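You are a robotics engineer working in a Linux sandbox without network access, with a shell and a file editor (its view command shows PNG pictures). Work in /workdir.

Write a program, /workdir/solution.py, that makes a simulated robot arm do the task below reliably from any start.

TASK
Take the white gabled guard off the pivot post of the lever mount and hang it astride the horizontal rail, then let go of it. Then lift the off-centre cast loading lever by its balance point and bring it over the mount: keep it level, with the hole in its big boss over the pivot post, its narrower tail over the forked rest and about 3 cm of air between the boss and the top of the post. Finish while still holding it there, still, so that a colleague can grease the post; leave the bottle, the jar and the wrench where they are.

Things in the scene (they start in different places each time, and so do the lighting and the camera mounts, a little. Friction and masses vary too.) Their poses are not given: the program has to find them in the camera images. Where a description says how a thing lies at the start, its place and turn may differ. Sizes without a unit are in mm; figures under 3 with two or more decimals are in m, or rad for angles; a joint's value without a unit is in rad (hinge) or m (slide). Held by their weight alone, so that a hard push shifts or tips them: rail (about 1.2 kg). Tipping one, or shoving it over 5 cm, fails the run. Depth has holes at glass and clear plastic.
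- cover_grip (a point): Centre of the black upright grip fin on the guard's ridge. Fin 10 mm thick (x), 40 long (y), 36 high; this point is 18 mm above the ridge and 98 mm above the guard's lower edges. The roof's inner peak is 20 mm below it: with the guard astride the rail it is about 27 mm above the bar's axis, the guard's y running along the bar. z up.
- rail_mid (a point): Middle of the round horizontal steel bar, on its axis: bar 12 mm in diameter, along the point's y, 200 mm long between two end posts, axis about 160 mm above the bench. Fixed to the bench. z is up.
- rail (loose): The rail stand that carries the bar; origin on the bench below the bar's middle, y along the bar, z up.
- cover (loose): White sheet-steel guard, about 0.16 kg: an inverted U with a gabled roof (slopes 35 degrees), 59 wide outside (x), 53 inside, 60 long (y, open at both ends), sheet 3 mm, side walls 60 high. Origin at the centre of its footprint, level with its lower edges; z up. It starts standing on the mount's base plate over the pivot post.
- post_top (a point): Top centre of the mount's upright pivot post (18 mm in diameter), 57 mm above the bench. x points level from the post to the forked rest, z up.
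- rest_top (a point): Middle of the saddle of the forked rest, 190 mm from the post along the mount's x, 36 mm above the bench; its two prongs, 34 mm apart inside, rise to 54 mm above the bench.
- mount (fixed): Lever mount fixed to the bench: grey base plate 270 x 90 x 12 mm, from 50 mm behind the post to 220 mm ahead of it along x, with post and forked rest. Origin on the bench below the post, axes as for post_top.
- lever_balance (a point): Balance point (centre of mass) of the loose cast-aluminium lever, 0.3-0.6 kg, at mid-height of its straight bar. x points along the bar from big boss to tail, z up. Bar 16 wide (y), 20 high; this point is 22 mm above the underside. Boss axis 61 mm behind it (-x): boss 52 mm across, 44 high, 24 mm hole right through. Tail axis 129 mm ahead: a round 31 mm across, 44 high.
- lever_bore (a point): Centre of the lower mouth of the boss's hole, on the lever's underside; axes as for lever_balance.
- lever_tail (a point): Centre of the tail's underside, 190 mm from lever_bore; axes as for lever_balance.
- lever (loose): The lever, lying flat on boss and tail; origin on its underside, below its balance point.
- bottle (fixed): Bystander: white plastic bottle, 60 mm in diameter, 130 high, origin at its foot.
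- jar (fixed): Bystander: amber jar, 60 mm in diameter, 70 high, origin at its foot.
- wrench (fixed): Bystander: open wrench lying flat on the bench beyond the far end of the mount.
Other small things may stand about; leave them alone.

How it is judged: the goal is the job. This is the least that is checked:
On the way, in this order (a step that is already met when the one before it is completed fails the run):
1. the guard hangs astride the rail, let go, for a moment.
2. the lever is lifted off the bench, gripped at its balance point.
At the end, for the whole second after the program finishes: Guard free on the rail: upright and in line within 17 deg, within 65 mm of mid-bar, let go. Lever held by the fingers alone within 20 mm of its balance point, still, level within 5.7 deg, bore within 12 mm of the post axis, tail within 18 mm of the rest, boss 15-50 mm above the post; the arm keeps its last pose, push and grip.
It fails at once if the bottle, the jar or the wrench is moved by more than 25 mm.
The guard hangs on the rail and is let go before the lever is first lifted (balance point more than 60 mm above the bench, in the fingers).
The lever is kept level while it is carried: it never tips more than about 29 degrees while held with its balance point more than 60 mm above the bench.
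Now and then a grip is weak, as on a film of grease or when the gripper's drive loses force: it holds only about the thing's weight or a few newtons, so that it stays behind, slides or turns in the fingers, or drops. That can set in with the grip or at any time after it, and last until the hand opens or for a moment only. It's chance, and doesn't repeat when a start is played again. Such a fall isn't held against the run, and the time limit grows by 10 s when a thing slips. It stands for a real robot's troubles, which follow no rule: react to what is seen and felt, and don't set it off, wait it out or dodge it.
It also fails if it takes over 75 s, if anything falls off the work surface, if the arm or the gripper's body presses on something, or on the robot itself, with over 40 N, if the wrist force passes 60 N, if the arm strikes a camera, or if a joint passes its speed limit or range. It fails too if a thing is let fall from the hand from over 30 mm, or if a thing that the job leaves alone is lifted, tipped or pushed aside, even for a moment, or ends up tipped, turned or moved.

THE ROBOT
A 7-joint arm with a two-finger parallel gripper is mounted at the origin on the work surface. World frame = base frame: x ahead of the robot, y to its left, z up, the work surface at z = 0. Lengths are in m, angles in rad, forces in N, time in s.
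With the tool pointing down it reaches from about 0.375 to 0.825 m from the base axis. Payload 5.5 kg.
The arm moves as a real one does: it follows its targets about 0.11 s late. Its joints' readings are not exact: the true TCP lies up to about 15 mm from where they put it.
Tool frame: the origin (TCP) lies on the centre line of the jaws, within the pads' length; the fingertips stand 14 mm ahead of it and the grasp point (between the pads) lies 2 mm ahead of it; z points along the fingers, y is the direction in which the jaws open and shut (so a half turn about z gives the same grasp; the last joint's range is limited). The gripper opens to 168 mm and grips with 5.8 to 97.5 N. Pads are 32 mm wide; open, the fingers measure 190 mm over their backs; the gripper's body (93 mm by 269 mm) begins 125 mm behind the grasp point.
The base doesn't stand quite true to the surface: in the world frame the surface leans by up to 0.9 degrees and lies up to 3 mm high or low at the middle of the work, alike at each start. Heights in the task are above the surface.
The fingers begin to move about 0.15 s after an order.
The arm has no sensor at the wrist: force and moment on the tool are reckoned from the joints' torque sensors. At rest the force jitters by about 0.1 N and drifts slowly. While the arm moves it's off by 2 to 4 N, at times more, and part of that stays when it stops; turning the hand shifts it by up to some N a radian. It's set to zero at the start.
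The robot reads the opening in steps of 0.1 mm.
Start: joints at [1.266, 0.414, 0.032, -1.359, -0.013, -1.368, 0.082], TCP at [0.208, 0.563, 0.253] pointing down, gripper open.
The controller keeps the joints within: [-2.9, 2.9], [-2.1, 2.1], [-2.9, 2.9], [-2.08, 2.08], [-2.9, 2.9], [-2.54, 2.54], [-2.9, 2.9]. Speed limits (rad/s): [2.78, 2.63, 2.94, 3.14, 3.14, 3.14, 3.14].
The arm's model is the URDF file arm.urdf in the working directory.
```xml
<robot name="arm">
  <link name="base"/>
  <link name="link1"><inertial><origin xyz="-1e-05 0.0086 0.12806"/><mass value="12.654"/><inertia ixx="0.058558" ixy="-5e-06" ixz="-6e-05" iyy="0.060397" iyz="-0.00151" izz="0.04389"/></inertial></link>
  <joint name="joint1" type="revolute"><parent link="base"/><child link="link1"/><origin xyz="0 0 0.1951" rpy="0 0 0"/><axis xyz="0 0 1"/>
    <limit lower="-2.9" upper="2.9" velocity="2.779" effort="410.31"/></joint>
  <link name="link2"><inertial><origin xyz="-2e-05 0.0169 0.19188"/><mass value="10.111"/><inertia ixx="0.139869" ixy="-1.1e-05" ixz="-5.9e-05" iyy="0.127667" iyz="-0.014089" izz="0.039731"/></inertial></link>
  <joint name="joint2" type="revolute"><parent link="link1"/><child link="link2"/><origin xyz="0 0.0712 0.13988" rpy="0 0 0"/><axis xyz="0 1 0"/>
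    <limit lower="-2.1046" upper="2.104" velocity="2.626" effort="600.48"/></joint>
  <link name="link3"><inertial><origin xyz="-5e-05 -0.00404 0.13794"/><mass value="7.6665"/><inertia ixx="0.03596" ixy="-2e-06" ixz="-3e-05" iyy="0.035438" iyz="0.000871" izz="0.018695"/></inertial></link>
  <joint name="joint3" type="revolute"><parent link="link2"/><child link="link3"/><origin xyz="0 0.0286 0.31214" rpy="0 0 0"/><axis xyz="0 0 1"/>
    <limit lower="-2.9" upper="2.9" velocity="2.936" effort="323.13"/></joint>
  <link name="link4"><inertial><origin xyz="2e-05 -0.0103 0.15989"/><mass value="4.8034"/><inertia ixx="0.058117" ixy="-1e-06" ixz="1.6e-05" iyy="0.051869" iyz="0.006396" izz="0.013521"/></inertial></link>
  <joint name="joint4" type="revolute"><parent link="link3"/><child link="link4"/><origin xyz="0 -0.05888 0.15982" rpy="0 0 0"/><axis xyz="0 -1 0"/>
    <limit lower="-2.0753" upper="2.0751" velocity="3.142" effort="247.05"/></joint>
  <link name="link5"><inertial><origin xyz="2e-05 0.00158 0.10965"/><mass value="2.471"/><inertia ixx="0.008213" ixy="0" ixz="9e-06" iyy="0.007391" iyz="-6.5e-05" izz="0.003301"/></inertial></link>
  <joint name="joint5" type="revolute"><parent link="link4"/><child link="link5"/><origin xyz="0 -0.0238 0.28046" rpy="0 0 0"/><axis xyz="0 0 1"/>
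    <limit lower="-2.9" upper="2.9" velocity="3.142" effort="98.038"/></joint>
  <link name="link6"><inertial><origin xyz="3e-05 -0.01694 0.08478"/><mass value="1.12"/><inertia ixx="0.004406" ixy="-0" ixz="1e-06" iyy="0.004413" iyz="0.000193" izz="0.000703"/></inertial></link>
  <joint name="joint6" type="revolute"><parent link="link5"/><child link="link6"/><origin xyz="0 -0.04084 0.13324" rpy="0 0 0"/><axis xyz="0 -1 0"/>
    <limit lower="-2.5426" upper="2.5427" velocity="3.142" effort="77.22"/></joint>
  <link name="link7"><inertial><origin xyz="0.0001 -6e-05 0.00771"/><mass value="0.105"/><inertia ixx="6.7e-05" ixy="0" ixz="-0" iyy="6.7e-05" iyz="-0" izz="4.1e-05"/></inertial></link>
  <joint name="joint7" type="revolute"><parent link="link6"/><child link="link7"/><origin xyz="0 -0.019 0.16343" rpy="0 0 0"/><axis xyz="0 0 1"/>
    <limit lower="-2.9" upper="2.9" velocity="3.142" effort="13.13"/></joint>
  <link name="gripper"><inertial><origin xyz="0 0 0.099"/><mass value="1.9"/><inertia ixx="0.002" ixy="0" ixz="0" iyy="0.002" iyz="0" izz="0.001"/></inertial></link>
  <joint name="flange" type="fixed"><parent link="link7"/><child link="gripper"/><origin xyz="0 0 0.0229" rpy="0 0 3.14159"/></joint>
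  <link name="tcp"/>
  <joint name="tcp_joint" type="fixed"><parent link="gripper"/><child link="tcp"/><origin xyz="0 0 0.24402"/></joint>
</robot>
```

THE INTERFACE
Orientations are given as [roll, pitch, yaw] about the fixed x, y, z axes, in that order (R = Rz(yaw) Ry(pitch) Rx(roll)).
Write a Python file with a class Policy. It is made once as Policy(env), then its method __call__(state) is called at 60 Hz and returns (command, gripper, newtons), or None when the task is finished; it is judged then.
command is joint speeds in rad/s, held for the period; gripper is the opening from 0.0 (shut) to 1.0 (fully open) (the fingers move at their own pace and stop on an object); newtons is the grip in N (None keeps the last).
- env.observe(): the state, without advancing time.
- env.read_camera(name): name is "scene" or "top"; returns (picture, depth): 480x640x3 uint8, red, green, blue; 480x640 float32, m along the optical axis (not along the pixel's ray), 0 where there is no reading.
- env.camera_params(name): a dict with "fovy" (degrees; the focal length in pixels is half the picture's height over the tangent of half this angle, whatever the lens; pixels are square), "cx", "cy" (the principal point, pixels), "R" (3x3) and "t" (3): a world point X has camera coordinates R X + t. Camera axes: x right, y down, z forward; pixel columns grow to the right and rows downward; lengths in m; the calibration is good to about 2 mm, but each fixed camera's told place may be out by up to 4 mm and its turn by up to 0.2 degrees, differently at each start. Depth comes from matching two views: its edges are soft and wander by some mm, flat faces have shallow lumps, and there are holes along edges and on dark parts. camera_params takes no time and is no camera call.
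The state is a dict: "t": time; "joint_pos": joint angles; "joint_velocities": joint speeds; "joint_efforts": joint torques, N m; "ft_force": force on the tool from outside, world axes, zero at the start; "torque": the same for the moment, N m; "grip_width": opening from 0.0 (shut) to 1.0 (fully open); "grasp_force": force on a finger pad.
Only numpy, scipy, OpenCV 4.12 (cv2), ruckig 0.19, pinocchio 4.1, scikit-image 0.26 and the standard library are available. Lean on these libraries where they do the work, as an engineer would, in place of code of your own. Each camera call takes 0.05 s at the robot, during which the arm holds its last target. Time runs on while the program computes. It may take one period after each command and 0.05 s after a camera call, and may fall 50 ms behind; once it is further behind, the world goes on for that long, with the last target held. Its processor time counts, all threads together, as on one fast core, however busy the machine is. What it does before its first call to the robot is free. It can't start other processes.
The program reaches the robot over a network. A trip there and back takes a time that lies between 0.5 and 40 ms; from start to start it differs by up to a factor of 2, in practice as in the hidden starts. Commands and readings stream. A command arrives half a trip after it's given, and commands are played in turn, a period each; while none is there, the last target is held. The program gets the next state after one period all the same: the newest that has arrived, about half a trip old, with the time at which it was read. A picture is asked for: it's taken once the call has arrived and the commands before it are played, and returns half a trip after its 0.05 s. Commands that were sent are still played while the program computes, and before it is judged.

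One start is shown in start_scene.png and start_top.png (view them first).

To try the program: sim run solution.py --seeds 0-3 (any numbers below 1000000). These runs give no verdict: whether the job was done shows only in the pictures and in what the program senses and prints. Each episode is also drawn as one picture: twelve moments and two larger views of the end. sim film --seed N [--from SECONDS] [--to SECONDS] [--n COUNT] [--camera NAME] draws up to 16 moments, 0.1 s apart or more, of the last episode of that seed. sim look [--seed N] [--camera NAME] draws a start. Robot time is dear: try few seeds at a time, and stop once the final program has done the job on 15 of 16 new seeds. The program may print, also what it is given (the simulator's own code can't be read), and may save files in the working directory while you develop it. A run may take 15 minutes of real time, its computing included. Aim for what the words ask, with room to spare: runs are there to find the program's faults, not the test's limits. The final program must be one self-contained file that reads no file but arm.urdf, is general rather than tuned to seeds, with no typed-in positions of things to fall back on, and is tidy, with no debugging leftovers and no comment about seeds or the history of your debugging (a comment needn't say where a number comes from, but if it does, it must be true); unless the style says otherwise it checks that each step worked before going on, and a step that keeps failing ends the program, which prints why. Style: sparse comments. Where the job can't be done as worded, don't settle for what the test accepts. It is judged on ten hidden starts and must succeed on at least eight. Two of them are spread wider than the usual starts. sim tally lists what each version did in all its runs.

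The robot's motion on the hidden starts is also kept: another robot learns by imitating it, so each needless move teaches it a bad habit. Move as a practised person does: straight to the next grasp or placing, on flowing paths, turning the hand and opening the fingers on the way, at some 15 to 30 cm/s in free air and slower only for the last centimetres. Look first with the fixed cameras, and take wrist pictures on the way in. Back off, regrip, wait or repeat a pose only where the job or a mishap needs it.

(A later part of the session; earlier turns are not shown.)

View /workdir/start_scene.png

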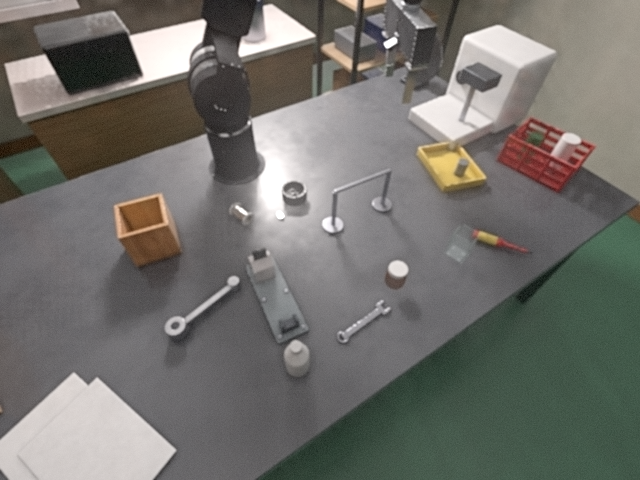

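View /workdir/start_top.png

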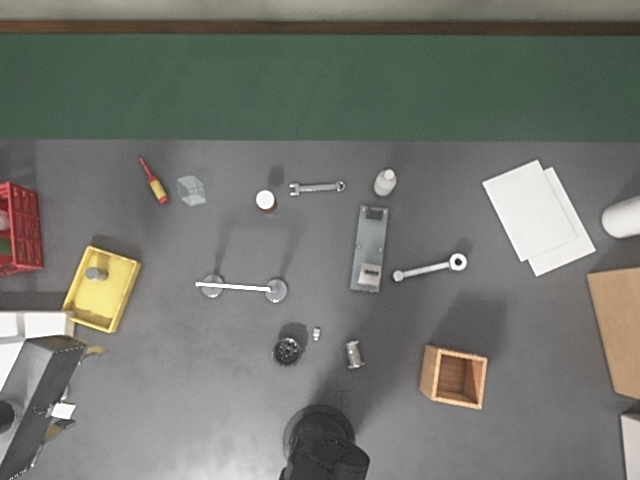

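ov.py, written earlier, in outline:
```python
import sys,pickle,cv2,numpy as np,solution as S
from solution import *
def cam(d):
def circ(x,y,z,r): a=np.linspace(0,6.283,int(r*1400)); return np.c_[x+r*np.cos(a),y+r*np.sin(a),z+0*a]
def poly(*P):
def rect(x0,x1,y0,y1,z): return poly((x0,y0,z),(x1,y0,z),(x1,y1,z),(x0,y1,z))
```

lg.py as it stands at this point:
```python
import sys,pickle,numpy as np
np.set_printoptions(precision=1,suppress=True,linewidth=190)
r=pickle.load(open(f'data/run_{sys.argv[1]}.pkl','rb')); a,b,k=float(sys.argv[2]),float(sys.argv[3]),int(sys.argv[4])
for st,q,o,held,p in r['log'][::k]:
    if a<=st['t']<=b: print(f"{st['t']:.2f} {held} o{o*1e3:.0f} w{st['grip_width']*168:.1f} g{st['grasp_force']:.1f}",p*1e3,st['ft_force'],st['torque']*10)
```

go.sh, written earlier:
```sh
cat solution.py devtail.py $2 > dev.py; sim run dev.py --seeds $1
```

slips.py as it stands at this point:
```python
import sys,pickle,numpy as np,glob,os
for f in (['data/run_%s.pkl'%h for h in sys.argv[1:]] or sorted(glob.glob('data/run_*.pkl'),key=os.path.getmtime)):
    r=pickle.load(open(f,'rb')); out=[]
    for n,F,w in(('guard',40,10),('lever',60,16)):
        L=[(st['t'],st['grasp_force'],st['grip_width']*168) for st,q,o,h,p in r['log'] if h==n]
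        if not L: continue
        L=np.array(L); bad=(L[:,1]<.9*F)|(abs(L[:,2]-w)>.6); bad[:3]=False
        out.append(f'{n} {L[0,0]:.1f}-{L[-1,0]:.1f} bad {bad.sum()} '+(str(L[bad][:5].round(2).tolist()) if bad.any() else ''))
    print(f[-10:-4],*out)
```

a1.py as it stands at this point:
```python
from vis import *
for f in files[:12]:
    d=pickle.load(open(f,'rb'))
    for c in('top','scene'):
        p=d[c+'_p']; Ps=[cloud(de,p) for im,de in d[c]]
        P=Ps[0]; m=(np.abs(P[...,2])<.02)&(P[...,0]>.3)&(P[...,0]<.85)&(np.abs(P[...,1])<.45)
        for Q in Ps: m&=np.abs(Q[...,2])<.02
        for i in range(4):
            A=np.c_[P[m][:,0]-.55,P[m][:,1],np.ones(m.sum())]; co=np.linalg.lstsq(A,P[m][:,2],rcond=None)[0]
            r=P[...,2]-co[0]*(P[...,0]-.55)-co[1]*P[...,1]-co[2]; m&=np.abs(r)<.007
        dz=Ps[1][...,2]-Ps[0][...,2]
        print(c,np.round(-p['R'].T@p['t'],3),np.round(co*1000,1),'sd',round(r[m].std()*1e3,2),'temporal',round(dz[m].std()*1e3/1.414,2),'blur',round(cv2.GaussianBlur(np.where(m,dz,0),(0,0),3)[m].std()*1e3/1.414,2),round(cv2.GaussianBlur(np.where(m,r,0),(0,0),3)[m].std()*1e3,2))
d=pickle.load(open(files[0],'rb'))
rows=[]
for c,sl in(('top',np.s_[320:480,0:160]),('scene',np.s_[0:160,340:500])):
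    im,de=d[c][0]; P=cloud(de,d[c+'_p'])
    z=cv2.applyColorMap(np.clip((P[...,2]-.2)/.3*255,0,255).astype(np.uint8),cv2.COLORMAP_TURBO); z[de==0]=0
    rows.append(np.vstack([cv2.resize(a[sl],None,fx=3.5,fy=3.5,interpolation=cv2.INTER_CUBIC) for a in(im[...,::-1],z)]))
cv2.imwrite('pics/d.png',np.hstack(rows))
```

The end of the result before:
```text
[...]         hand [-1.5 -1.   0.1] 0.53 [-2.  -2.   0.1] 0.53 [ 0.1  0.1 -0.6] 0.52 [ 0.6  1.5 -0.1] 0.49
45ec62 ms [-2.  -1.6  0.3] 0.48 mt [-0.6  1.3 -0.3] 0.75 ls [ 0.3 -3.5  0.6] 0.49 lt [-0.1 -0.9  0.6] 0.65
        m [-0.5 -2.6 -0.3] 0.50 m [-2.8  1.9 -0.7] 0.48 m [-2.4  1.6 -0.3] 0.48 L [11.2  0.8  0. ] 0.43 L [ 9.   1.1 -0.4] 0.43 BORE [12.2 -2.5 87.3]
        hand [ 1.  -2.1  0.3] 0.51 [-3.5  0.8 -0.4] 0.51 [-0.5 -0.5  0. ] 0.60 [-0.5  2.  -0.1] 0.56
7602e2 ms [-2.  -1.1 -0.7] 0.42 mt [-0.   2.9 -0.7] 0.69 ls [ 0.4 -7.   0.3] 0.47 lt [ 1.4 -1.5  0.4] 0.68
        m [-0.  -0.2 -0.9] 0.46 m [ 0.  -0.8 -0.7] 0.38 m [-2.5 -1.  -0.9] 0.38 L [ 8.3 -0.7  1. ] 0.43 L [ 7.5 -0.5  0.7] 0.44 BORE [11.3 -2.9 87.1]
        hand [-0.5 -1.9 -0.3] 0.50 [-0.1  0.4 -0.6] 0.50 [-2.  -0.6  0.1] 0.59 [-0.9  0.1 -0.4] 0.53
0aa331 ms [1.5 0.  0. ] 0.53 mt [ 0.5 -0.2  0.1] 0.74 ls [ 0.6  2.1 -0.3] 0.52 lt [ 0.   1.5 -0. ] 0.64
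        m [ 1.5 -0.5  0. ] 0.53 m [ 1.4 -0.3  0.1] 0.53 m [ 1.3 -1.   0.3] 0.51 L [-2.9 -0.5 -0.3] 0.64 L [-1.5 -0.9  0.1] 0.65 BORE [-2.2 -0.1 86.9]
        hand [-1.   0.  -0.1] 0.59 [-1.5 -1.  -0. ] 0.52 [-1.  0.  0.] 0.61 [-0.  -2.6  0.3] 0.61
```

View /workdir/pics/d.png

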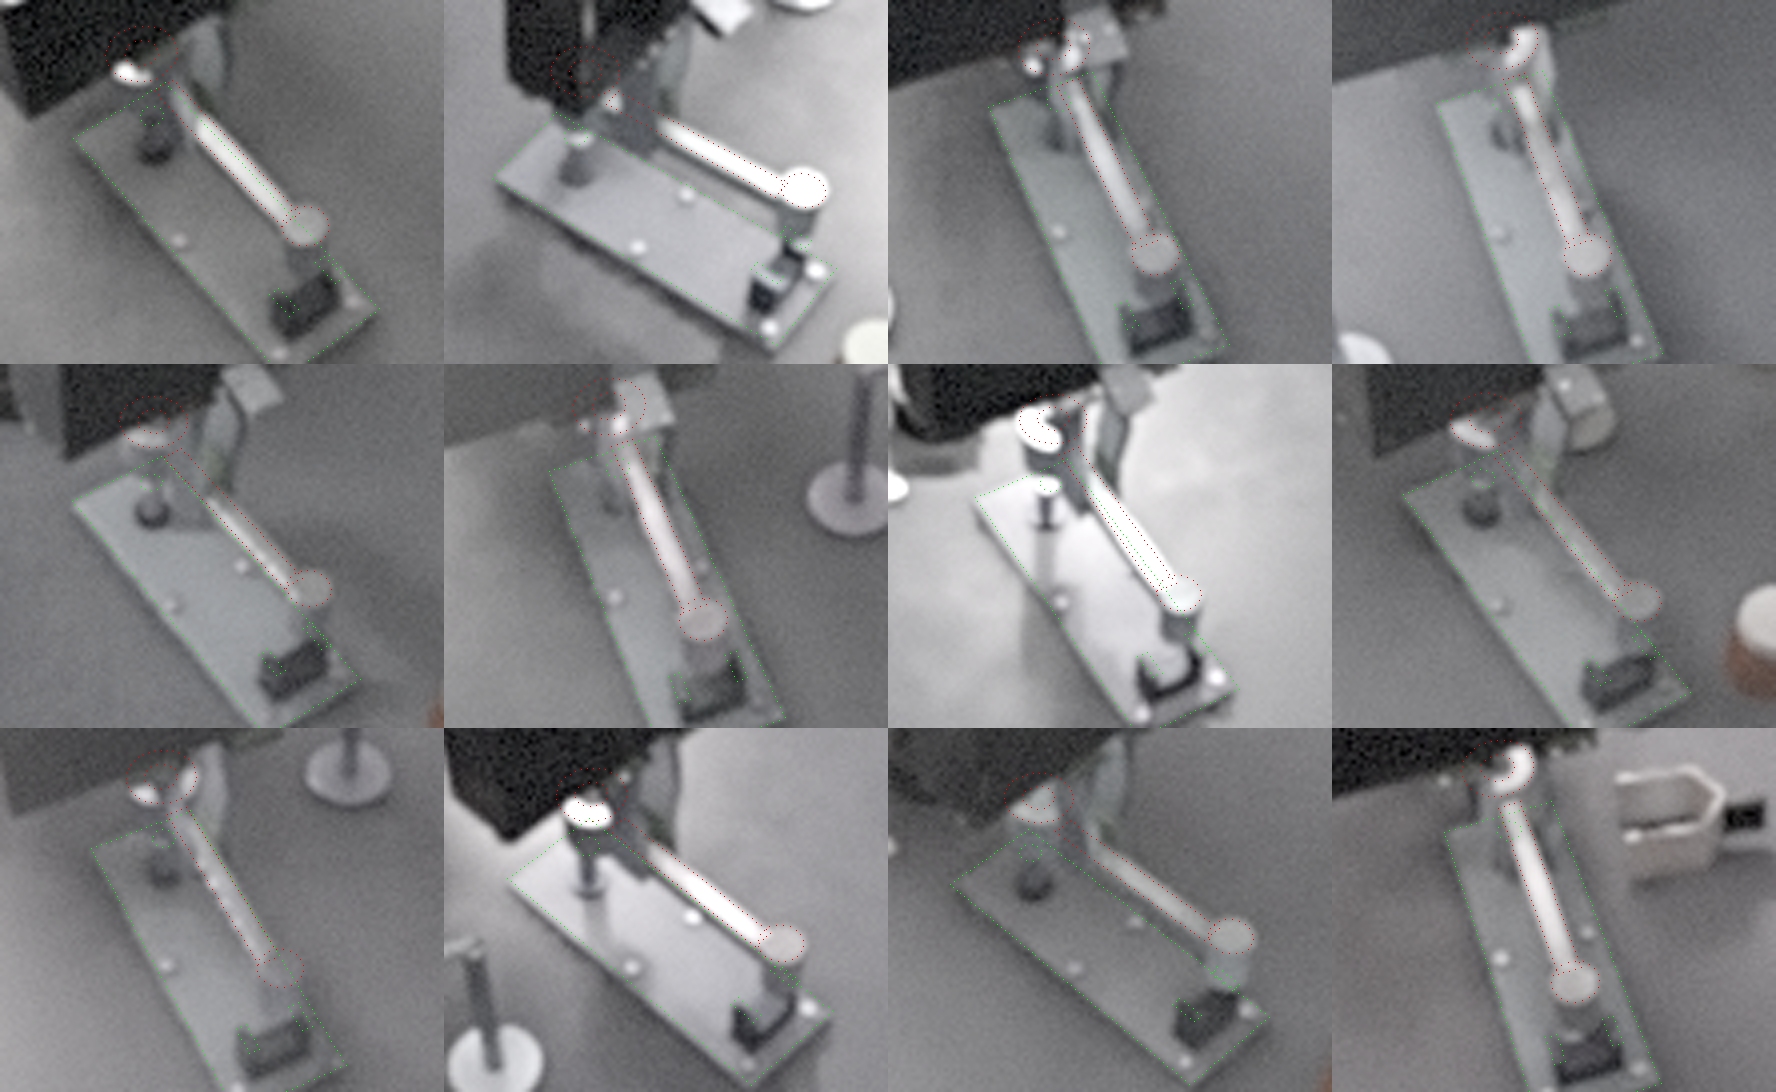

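```bash
cd /workdir; cat > droptail.py <<'E'

_Q=Policy
class Policy(_Q):
    def job(s):
        s.survey(); rng=np.random.default_rng()
        down = pose(0.002 * UP, (np.pi, 0, 0))
        def drop(gen,lo):
            it=0; 
            k=int(rng.uniform(lo,110)); v=np.zeros(7)
            for v in gen:
                it+=1
                if it==k: s.opening=s.gap()+.006
                if it==k+22: break
                yield v
            for f in np.linspace(1,0,15):
                s.q=s.q+v*f*DT; yield v*f
            print(s.held.name,'dropped at tick',k); s.held=None
        hung = raised(s.rail.pose, 0.031)
        grips = [pose(rotvec=a * UP) @ down for a in (np.pi / 2, -np.pi / 2)]
        grasp, place = s.easiest([(s.guard.pose @ g, hung @ h) for g in grips for h in grips])
        yield from s.pick(s.guard, grasp)
        yield from drop(s.travel(raised(place, 0.09)),12)
        s.guard.pose=raised(s.guard.pose,-.2); yield from s.glide(raised(s.arm.forward(s.q),max(0,.25-s.arm.forward(s.q)[2,3])),.3)
        over = s.mount.pose @ pose((0.061, 0, 0.109))
        grasp, place = s.easiest([(s.lever.pose @ g, over @ g) for g in (down, HALF_TURN @ down)])
        yield from s.pick(s.lever, grasp)
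        if rng.random()<.4:
            yield from s.travel(place); s.opening=.024; yield from s.wait(.5); s.held=None; print('lever dropped at end')
        else: yield from drop(s.travel(place),20)
        T=s.arm.forward(s.q); yield from s.glide(raised(T,.26-T[2,3]),.3)
        yield from s.travel(pose((.25,.52,.26),1.2*UP)@down)
        yield from s.wait(.1); s.scene.shoot(); s.top.shoot(); s.snap('after')
E
mkdir -p data/old; mv data/run_* data/old/; sh go.sh 20-31 droptail.py | grep -v -e look -e printed -e drawn | cut -c1-200
cat > after.py <<'E'
from ov import *
import glob,os
T=[]
for f in sorted(glob.glob('data/run_*.pkl'),key=os.path.getmtime):
    s=pickle.load(open(f,'rb'))['shots'][-1]
    im=np.hstack([s['cams']['top']['picture'][170:370,160:490],s['cams']['scene']['picture'][160:360,130:430]])[...,::-1]
    im=cv2.resize(im,None,fx=1.5,fy=1.5,interpolation=cv2.INTER_CUBIC); cv2.putText(im,f[-10:-4],(5,15),0,.5,(0,255,255)); T.append(im)
if len(T)%2: T.append(T[0]*0)
cv2.imwrite('pics/d.png',np.vstack([np.hstack(T[i:i+2]) for i in range(0,len(T),2)]))
E
python3 after.py
```

View /workdir/pics/d.png

```text
seed 20: ran (16.31 s, 0.15 s of it while the program computed)
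  peaks (forces smoothed over 0.04 s; joint_speed as a share of its limit): {'wrist_N': 10.79, 'joint_speed': 0.41}
    guard dropped at tick 27
    lever dropped at tick 59
    id 83598c
seed 21: ran (17.06 s, 0.15 s of it while the program computed)
  peaks (forces smoothed over 0.04 s; joint_speed as a share of its limit): {'wrist_N': 6.15, 'joint_speed': 0.43}
    guard dropped at tick 24
    lever dropped at end
    id a486c2
seed 22: ran (17.83 s, 0.14 s of it while the program computed)
  peaks (forces smoothed over 0.04 s; joint_speed as a share of its limit): {'wrist_N': 7.33, 'joint_speed': 0.3}
    guard dropped at tick 93
    lever dropped at tick 75
    id 443835
seed 23: ran (17.43 s, 0.15 s of it while the program computed)
  peaks (forces smoothed over 0.04 s; joint_speed as a share of its limit): {'wrist_N': 8.19, 'joint_speed': 0.54}
    guard dropped at tick 68
    lever dropped at tick 92
    id 075059
seed 24: ran (18.3 s, 0.14 s of it while the program computed)
  peaks (forces smoothed over 0.04 s; joint_speed as a share of its limit): {'wrist_N': 8.07, 'joint_speed': 0.54}
    guard dropped at tick 92
    lever dropped at tick 66
    id db67cf
seed 25: ran (17.52 s, 0.15 s of it while the program computed)
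  peaks (forces smoothed over 0.04 s; joint_speed as a share of its limit): {'wrist_N': 6.93, 'joint_speed': 0.55}
    guard dropped at tick 68
    lever dropped at tick 86
    id 212468
seed 26: ran (18.53 s, 0.15 s of it while the program computed)
  peaks (forces smoothed over 0.04 s; joint_speed as a share of its limit): {'wrist_N': 9.0, 'joint_speed': 0.44}
    guard dropped at tick 74
    lever dropped at end
    id e6e229
seed 27: ran (17.66 s, 0.15 s of it while the program computed)
  peaks (forces smoothed over 0.04 s; joint_speed as a share of its limit): {'wrist_N': 8.82, 'joint_speed': 0.56}
    guard dropped at tick 56
    lever dropped at tick 99
    id 17eceb
seed 28: ran (17.32 s, 0.13 s of it while the program computed)
  peaks (forces smoothed over 0.04 s; joint_speed as a share of its limit): {'wrist_N': 9.55, 'joint_speed': 0.58}
    guard dropped at tick 56
    lever dropped at end
    id dad287
seed 29: ran (16.39 s, 0.15 s of it while the program computed)
  peaks (forces smoothed over 0.04 s; joint_speed as a share of its limit): {'wrist_N': 7.42, 'joint_speed': 0.58}
    guard dropped at tick 12
    lever dropped at tick 65
    id 27d0dd
seed 30: ran (16.72 s, 0.14 s of it while the program computed)
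  peaks (forces smoothed over 0.04 s; joint_speed as a share of its limit): {'wrist_N': 6.56, 'joint_speed': 0.43}
    guard dropped at tick 104
    lever dropped at tick 34
    id 945200
seed 31: ran (17.19 s, 0.15 s of it while the program computed)
  peaks (forces smoothed over 0.04 s; joint_speed as a share of its limit): {'wrist_N': 9.91, 'joint_speed': 0.32}
    guard dropped at tick 60
    lever dropped at tick 23
    id 05b877
12 run
```

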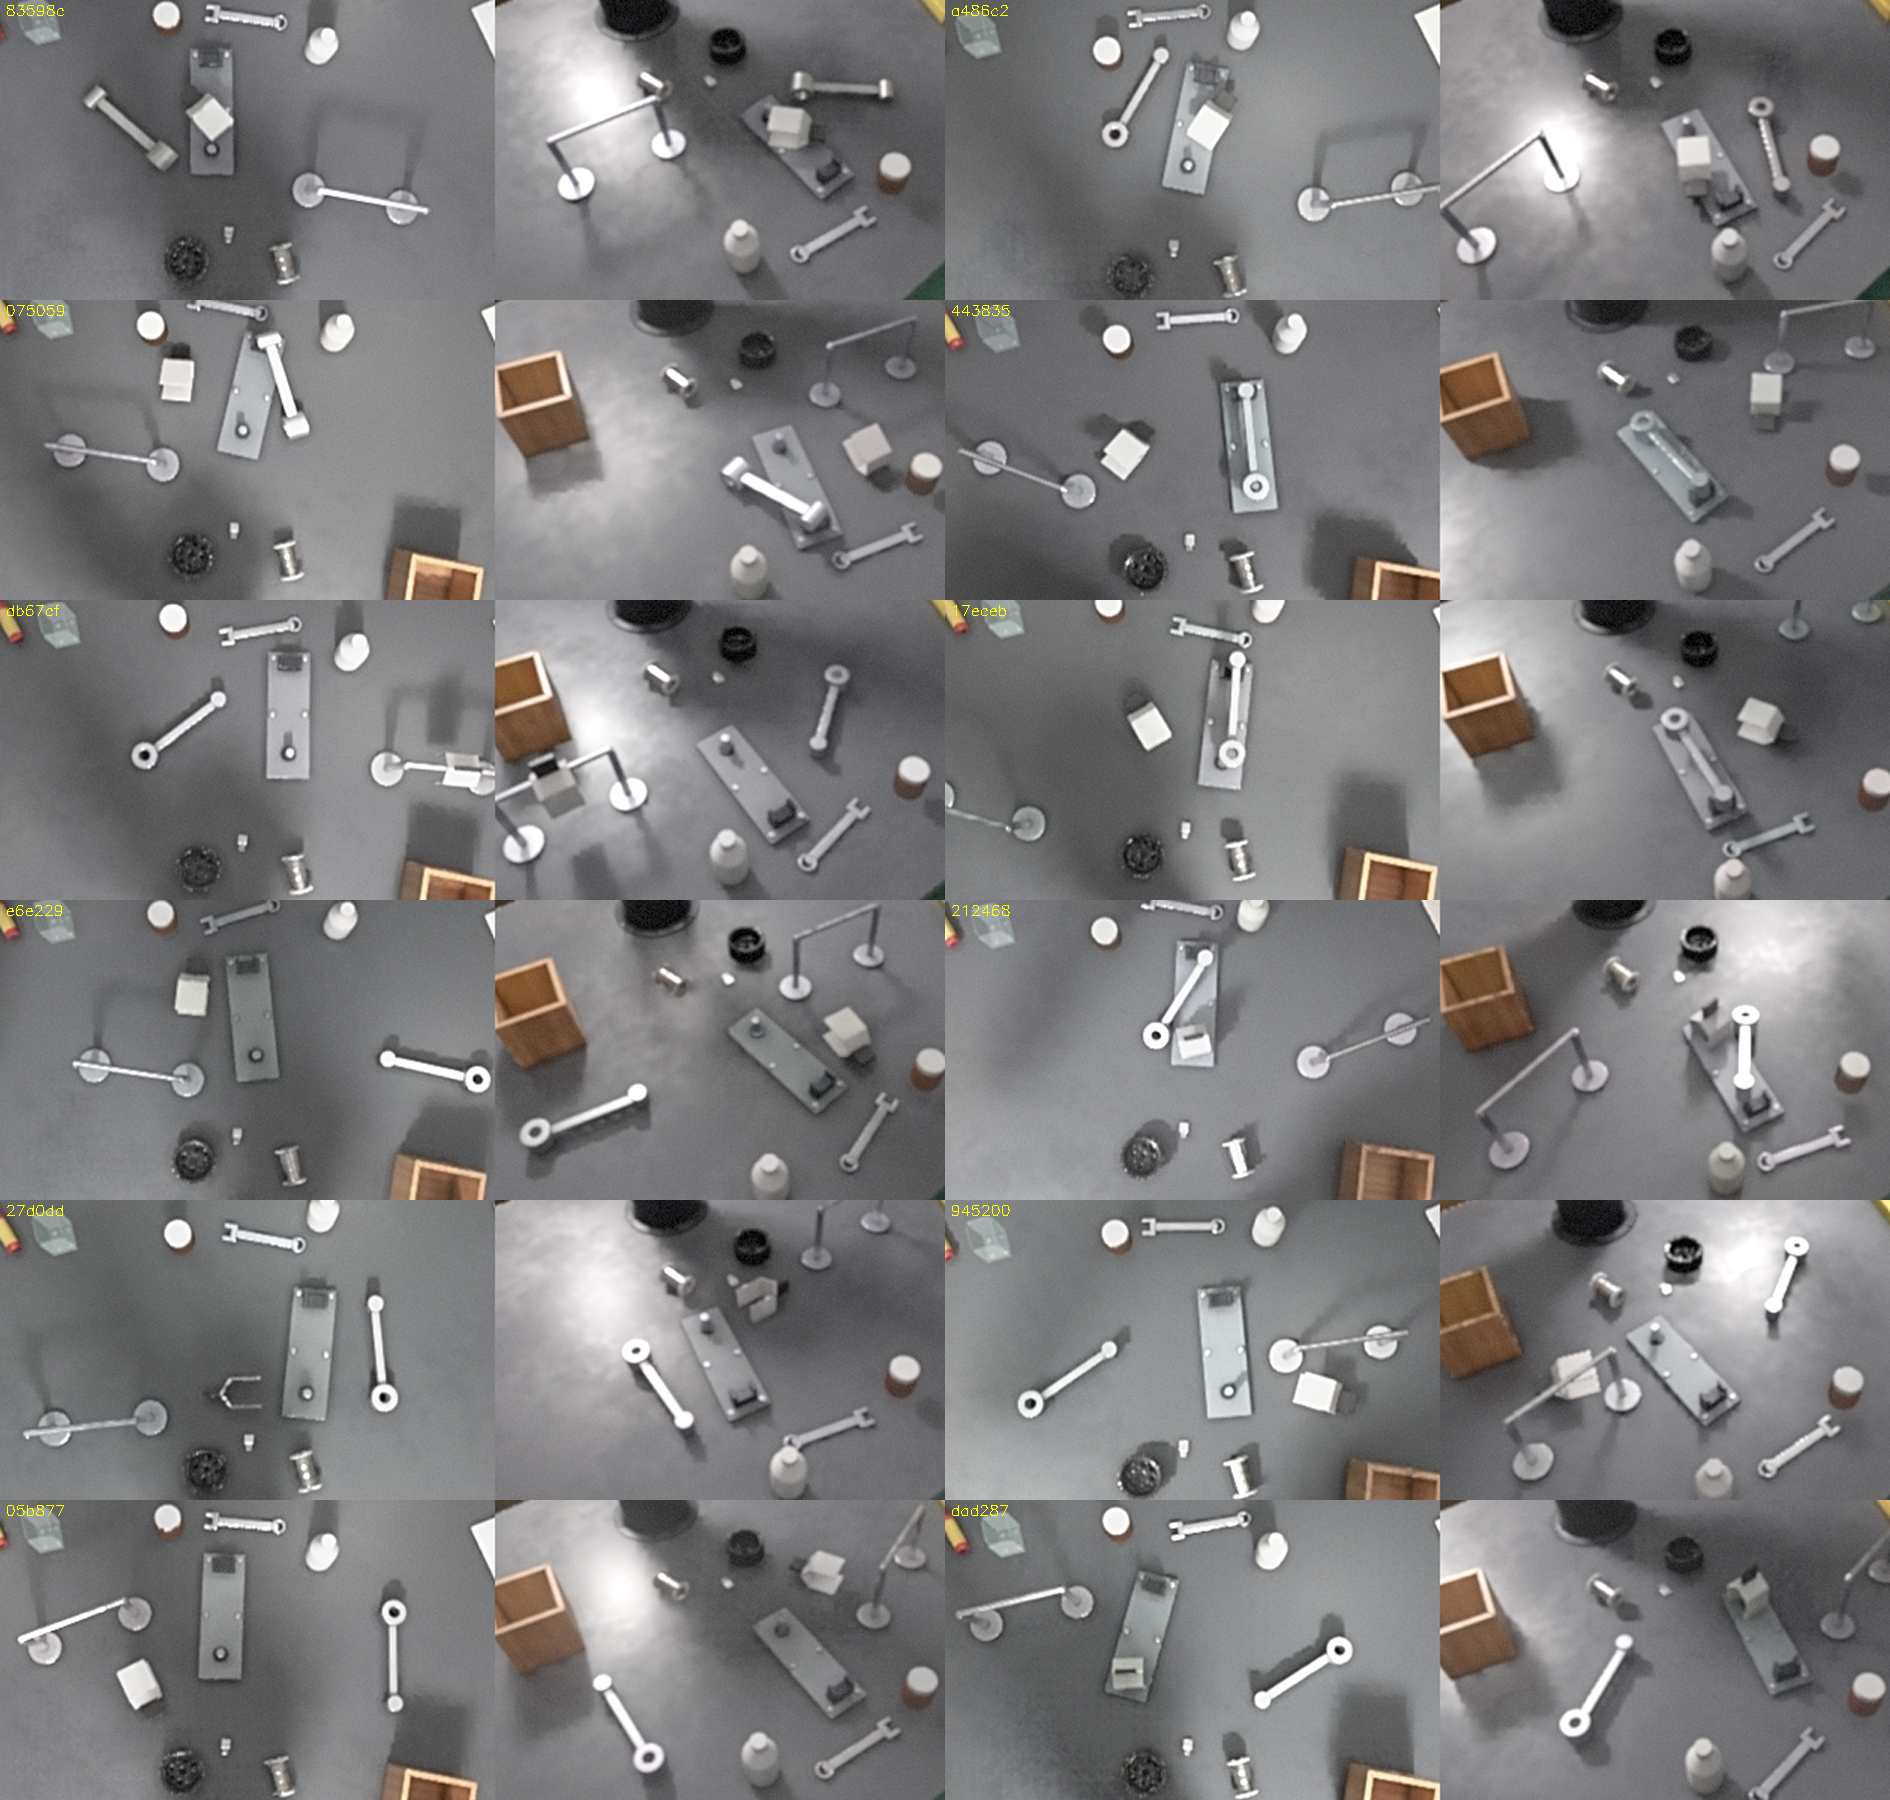

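```bash
cd /workdir; python3 slips.py | sed 's/\]\]/]]\n     /' | cut -c1-220; python3 lg.py dad287 3.9 5.2 4;  python3 lg.py e6e229 10.5 13.5 6
```

```text
83598c guard 4.3-5.3 bad 27 [[4.87, 0.0, 10.69], [4.88, 0.0, 12.2], [4.9, 0.0, 13.25], [4.92, 0.0, 14.06], [4.93, 0.0, 14.53]]
      lever 9.6-11.2 bad 92 [[9.63, 39.91, 15.92], [9.65, 39.9, 15.92], [9.67, 39.9, 15.92], [9.68, 39.9, 15.92], [9.7, 39.9, 15.92]]
a486c2 guard 4.5-5.5 bad 27 [[5.02, 0.0, 10.69], [5.03, 0.0, 12.09], [5.05, 0.0, 13.25], [5.07, 0.0, 14.06], [5.08, 0.0, 14.53]]
      lever 8.9-11.6 bad 155 [[8.98, 39.91, 15.92], [9.0, 39.91, 15.92], [9.02, 39.91, 15.92], [9.03, 39.91, 15.92], [9.05, 39.91, 15.92]]
075059 guard 4.5-6.2 bad 27 [[5.73, 0.0, 10.69], [5.75, 0.0, 12.09], [5.77, 0.0, 13.25], [5.78, 0.0, 14.06], [5.8, 0.0, 14.53]]
      lever 9.8-11.9 bad 125 [[9.87, 39.85, 15.92], [9.88, 39.85, 15.92], [9.9, 39.85, 15.92], [9.92, 39.85, 15.92], [9.93, 39.85, 15.92]]
443835 guard 4.7-6.8 bad 27 [[6.38, 0.0, 10.69], [6.39, 0.0, 12.09], [6.41, 0.0, 13.25], [6.42, 0.0, 14.06], [6.44, 0.0, 14.53]]
      lever 10.6-12.2 bad 92 [[10.63, 39.99, 15.92], [10.65, 39.96, 15.92], [10.67, 39.97, 15.92], [10.68, 39.96, 15.92], [10.7, 39.97, 15.92]]
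db67cf guard 4.6-6.8 bad 27 [[6.32, 0.0, 10.69], [6.34, 0.0, 12.09], [6.36, 0.0, 13.25], [6.38, 0.0, 14.06], [6.39, 0.0, 14.53]]
      lever 11.5-13.2 bad 99 [[11.56, 39.99, 15.92], [11.58, 39.99, 15.92], [11.59, 39.99, 15.92], [11.61, 40.0, 15.92], [11.62, 39.99, 15.92]]
17eceb guard 4.6-6.1 bad 27 [[5.65, 0.0, 10.69], [5.67, 0.0, 12.09], [5.68, 0.0, 13.25], [5.7, 0.0, 14.06], [5.72, 0.0, 14.53]]
      lever 9.8-12.1 bad 132 [[9.9, 39.95, 15.92], [9.92, 39.95, 15.92], [9.93, 39.95, 15.92], [9.95, 39.95, 15.92], [9.97, 39.95, 15.92]]
e6e229 guard 4.5-6.3 bad 27 [[5.85, 0.0, 10.69], [5.87, 0.0, 12.09], [5.88, 0.0, 13.25], [5.9, 0.0, 14.06], [5.92, 0.0, 14.53]]
      lever 10.4-13.1 bad 158 [[10.47, 39.95, 15.92], [10.48, 39.95, 15.92], [10.5, 39.95, 15.92], [10.52, 39.95, 15.92], [10.53, 39.95, 15.92]]
212468 guard 4.5-6.2 bad 92 [[4.65, 23.23, 10.0], [4.67, 17.01, 10.0], [4.68, 14.59, 10.0], [4.7, 13.55, 10.0], [4.72, 13.07, 10.0]]
      lever 10.0-12.0 bad 119 [[10.05, 39.94, 15.92], [10.07, 39.94, 15.92], [10.08, 39.94, 15.92], [10.1, 39.94, 15.92], [10.12, 39.94, 15.92]]
27d0dd guard 4.7-5.5 bad 36 [[4.9, 26.33, 9.88], [4.92, 21.41, 10.0], [4.93, 19.34, 10.0], [4.95, 18.41, 10.0], [4.97, 17.98, 10.0]]
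      lever 9.0-10.7 bad 98 [[9.08, 40.0, 15.92], [9.1, 40.0, 15.92], [9.12, 40.0, 15.92], [9.13, 40.0, 15.92], [9.15, 40.0, 15.92]]
945200 guard 4.4-6.7 bad 137 [[4.47, 40.0, 39.86], [4.49, 40.0, 39.86], [4.51, 40.0, 39.86], [4.53, 40.0, 39.86], [4.54, 40.0, 39.86]]
      lever 11.0-12.2 bad 67 [[11.08, 39.85, 15.92], [11.1, 39.85, 15.92], [11.12, 39.85, 15.92], [11.13, 39.85, 15.92], [11.15, 39.85, 15.92]]
05b877 guard 4.4-6.0 bad 27 [[5.52, 0.0, 10.69], [5.53, 0.0, 12.09], [5.55, 0.0, 13.25], [5.57, 0.0, 14.06], [5.58, 0.0, 14.53]]
      lever 9.9-10.9 bad 56 [[10.0, 39.88, 15.92], [10.02, 39.91, 15.92], [10.03, 39.91, 15.92], [10.05, 39.91, 15.92], [10.07, 39.91, 15.92]]
dad287 guard 3.9-5.4 bad 81 [[4.1, 22.6, 10.0], [4.12, 13.26, 10.0], [4.13, 9.87, 10.0], [4.15, 8.54, 10.0], [4.17, 7.96, 10.0]]
      lever 9.4-12.3 bad 173 [[9.43, 39.86, 15.92], [9.45, 39.86, 15.92], [9.47, 39.86, 15.92], [9.48, 39.86, 15.92], [9.5, 39.86, 15.92]]
3.95 guard o0 w9.9 g39.9 [464.3 137.1 112.1] [-0.7  0.9 11.3] [1.  4.1 0.4]
4.02 guard o0 w9.9 g39.9 [464.3 137.1 113.4] [-0.7  1.1 10.8] [0.8 4.6 0.4]
4.08 guard o0 w9.9 g40.1 [464.3 137.1 117.5] [-2.1  1.   6. ] [1.  7.9 0.2]
4.15 guard o0 w10.0 g8.5 [464.3 137.1 125.5] [ 1.5  1.3 -0.6] [ 1.3 -2.6  0.4]
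4.22 guard o0 w10.0 g7.5 [464.3 137.1 136.8] [ 0.6  0.7 -3.4] [-1.3  2.4 -0.6]
4.28 guard o0 w10.0 g7.5 [464.3 137.1 149.8] [-0.9 -0.5 -2.3] [0.6 0.9 0.1]
4.35 guard o0 w9.9 g7.4 [464.7 137.7 163.1] [-0.3 -0.2 -0.5] [ 1.1  0.5 -0. ]
4.42 guard o0 w2.8 g0.0 [466.  139.9 176.4] [-0.3 -0.2  1.1] [ 1.7 -1.1  0.3]
4.48 guard o0 w0.7 g0.0 [468.8 144.6 189.8] [-1.8  0.4  0.7] [-0.7 -1.4  1.8]
4.55 guard o0 w0.5 g0.0 [473.2 151.9 203.1] [-1.5 -0.9 -0.4] [-2.1 -0.   1.1]
4.62 guard o0 w0.5 g0.0 [479.2 161.9 216.4] [-1.2 -0.4  2.3] [-0.5 -1.2  1.2]
4.68 guard o0 w0.5 g0.0 [486.8 174.6 229.8] [ 0.  -0.3 -0.2] [-2.   1.9 -0.1]
4.75 guard o0 w0.5 g0.0 [495.6 189.3 243.1] [-0.3 -1.2 -0.4] [-1.8  2.1 -0.5]
4.82 guard o0 w0.5 g0.0 [505.1 205.2 256.4] [-0.5  0.4 -0. ] [-3.   1.1  0.9]
4.88 guard o6 w0.5 g0.0 [514.7 221.2 269.1] [-0.7  0.3 -0.3] [-1.9  0.5  0.9]
4.95 guard o6 w0.5 g0.0 [524.3 237.2 279.6] [ 0.1  0.7 -0. ] [-1.4  1.1  0.1]
5.02 guard o6 w2.8 g0.0 [533.9 253.2 286.6] [-0.9 -0.2  1. ] [ 0.4 -0.7  0.7]
5.08 guard o6 w5.6 g0.0 [543.5 269.2 289.8] [-0.4  0.1  2.2] [ 0.9 -0.7  0.4]
5.15 guard o6 w6.3 g0.0 [553.1 285.2 290.6] [-0.4  0.2  2.1] [ 0.7 -0.8  0.5]
10.55 lever o0 w15.9 g39.9 [ 459.1 -422.1   27. ] [0.4 1.5 7.3] [5.5 1.7 0.6]
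10.65 lever o0 w16.0 g13.4 [ 459.5 -420.5   37.5] [ 2.9 -0.6 -2.2] [-0.7 -3.4  2.4]
10.75 lever o0 w15.9 g10.2 [ 460.9 -413.6   55.2] [-0.9  0.3 -5. ] [3.4 2.  0.5]
10.85 lever o0 w9.4 g0.0 [ 463.8 -399.9   75.1] [ 0.3 -1.6 -2. ] [1.2 0.8 1. ]
10.95 lever o0 w1.2 g0.0 [ 468.1 -379.4   93.7] [-0.1 -0.3 -1.8] [3.8 1.3 1.5]
11.05 lever o0 w0.5 g0.0 [ 473.5 -353.6  106.3] [ 0.7 -2.   1.1] [-1.  -0.1  1. ]
11.15 lever o0 w0.5 g0.0 [ 479.2 -326.2  110.6] [ 1.5 -0.2  1.5] [ 0.6 -0.3  3.4]
11.25 lever o0 w0.5 g0.0 [ 485.  -298.8  111. ] [ 1.2  0.6 -1.1] [ 5.5 -0.5  1.5]
11.35 lever o0 w0.5 g0.0 [ 490.7 -271.4  111. ] [ 0.1  0.  -0.9] [3.2 0.1 0.9]
11.45 lever o0 w0.5 g0.0 [ 496.5 -244.   111. ] [ 0.1 -0.  -1.3] [ 2.8 -0.3  0.6]
11.55 lever o0 w0.5 g0.0 [ 502.2 -216.6  111. ] [ 1.   1.5 -0.1] [ 1.5 -0.3  1.3]
11.65 lever o0 w0.5 g0.0 [ 508.  -189.2  111. ] [0.8 0.8 0.2] [ 0.8 -0.2  0.9]
11.75 lever o0 w0.5 g0.0 [ 513.7 -161.8  111. ] [-0.6 -0.5 -0.7] [ 1.5 -0.1 -1. ]
11.85 lever o0 w0.5 g0.0 [ 519.4 -134.4  111. ] [ 0.6 -0.7 -2.2] [ 4.4 -2.3  1.8]
11.95 lever o0 w0.5 g0.0 [ 525.2 -107.   111. ] [ 0.5 -0.2 -0.4] [ 1.2 -0.6  1. ]
12.05 lever o0 w0.5 g0.0 [530.9 -79.6 111. ] [ 0.6  0.5 -0.8] [ 2.  -1.1  0.5]
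12.15 lever o0 w0.5 g0.0 [536.2 -54.3 111. ] [ 0.3  1.4 -1.2] [ 3.2 -2.  -1.4]
12.25 lever o0 w0.5 g0.0 [540.3 -34.7 111. ] [-0.2  0.2 -1. ] [ 2.6 -1.1  1.3]
12.35 lever o0 w0.5 g0.0 [543. -22. 111.] [0.5 2.  0.1] [ 2.1  0.  -0.7]
12.45 lever o0 w0.5 g0.0 [544.3 -16.  111. ] [-1.   1.3 -0. ] [ 2.1  0.4 -1.6]
12.55 lever o0 w0.5 g0.0 [544.5 -14.8 111. ] [1.2 0.9 0.3] [ 1.5 -0.4  1.2]
12.65 lever o24 w0.5 g0.0 [544.5 -14.8 111. ] [ 0.6 -0.4  0.8] [-0.7  1.   0.8]
12.75 lever o24 w0.5 g0.0 [544.5 -14.8 111. ] [0.2 0.4 0.6] [-0.2  1.2 -0.4]
12.85 lever o24 w14.1 g0.0 [544.5 -14.8 111. ] [-0.  -0.5 -0.1] [0.3 0.2 0.9]
12.95 lever o24 w22.8 g0.0 [544.5 -14.8 111. ] [-0.2 -1.2 -0.4] [ 0.2 -0.4  1.8]
13.05 lever o24 w23.8 g0.0 [544.5 -14.8 111. ] [-0.1 -1.  -0.5] [ 0.5 -0.6  1.7]
13.15 None o24 w23.9 g0.0 [544.5 -14.8 111.2] [ 0.1 -1.1  0.1] [-0.3  0.4  2. ]
13.25 None o24 w23.9 g0.0 [544.5 -14.8 113.8] [-0.3 -0.4 -0.3] [ 0.4 -0.2  0.2]
13.35 None o24 w23.9 g0.0 [544.5 -14.8 121.8] [-0.2  0.1 -0.4] [-0.1  0.8 -0.5]
13.45 None o24 w24.1 g0.0 [544.5 -14.8 135.8] [ 0.1  0.1 -2.9] [ 1.7 -1.7  0. ]
```

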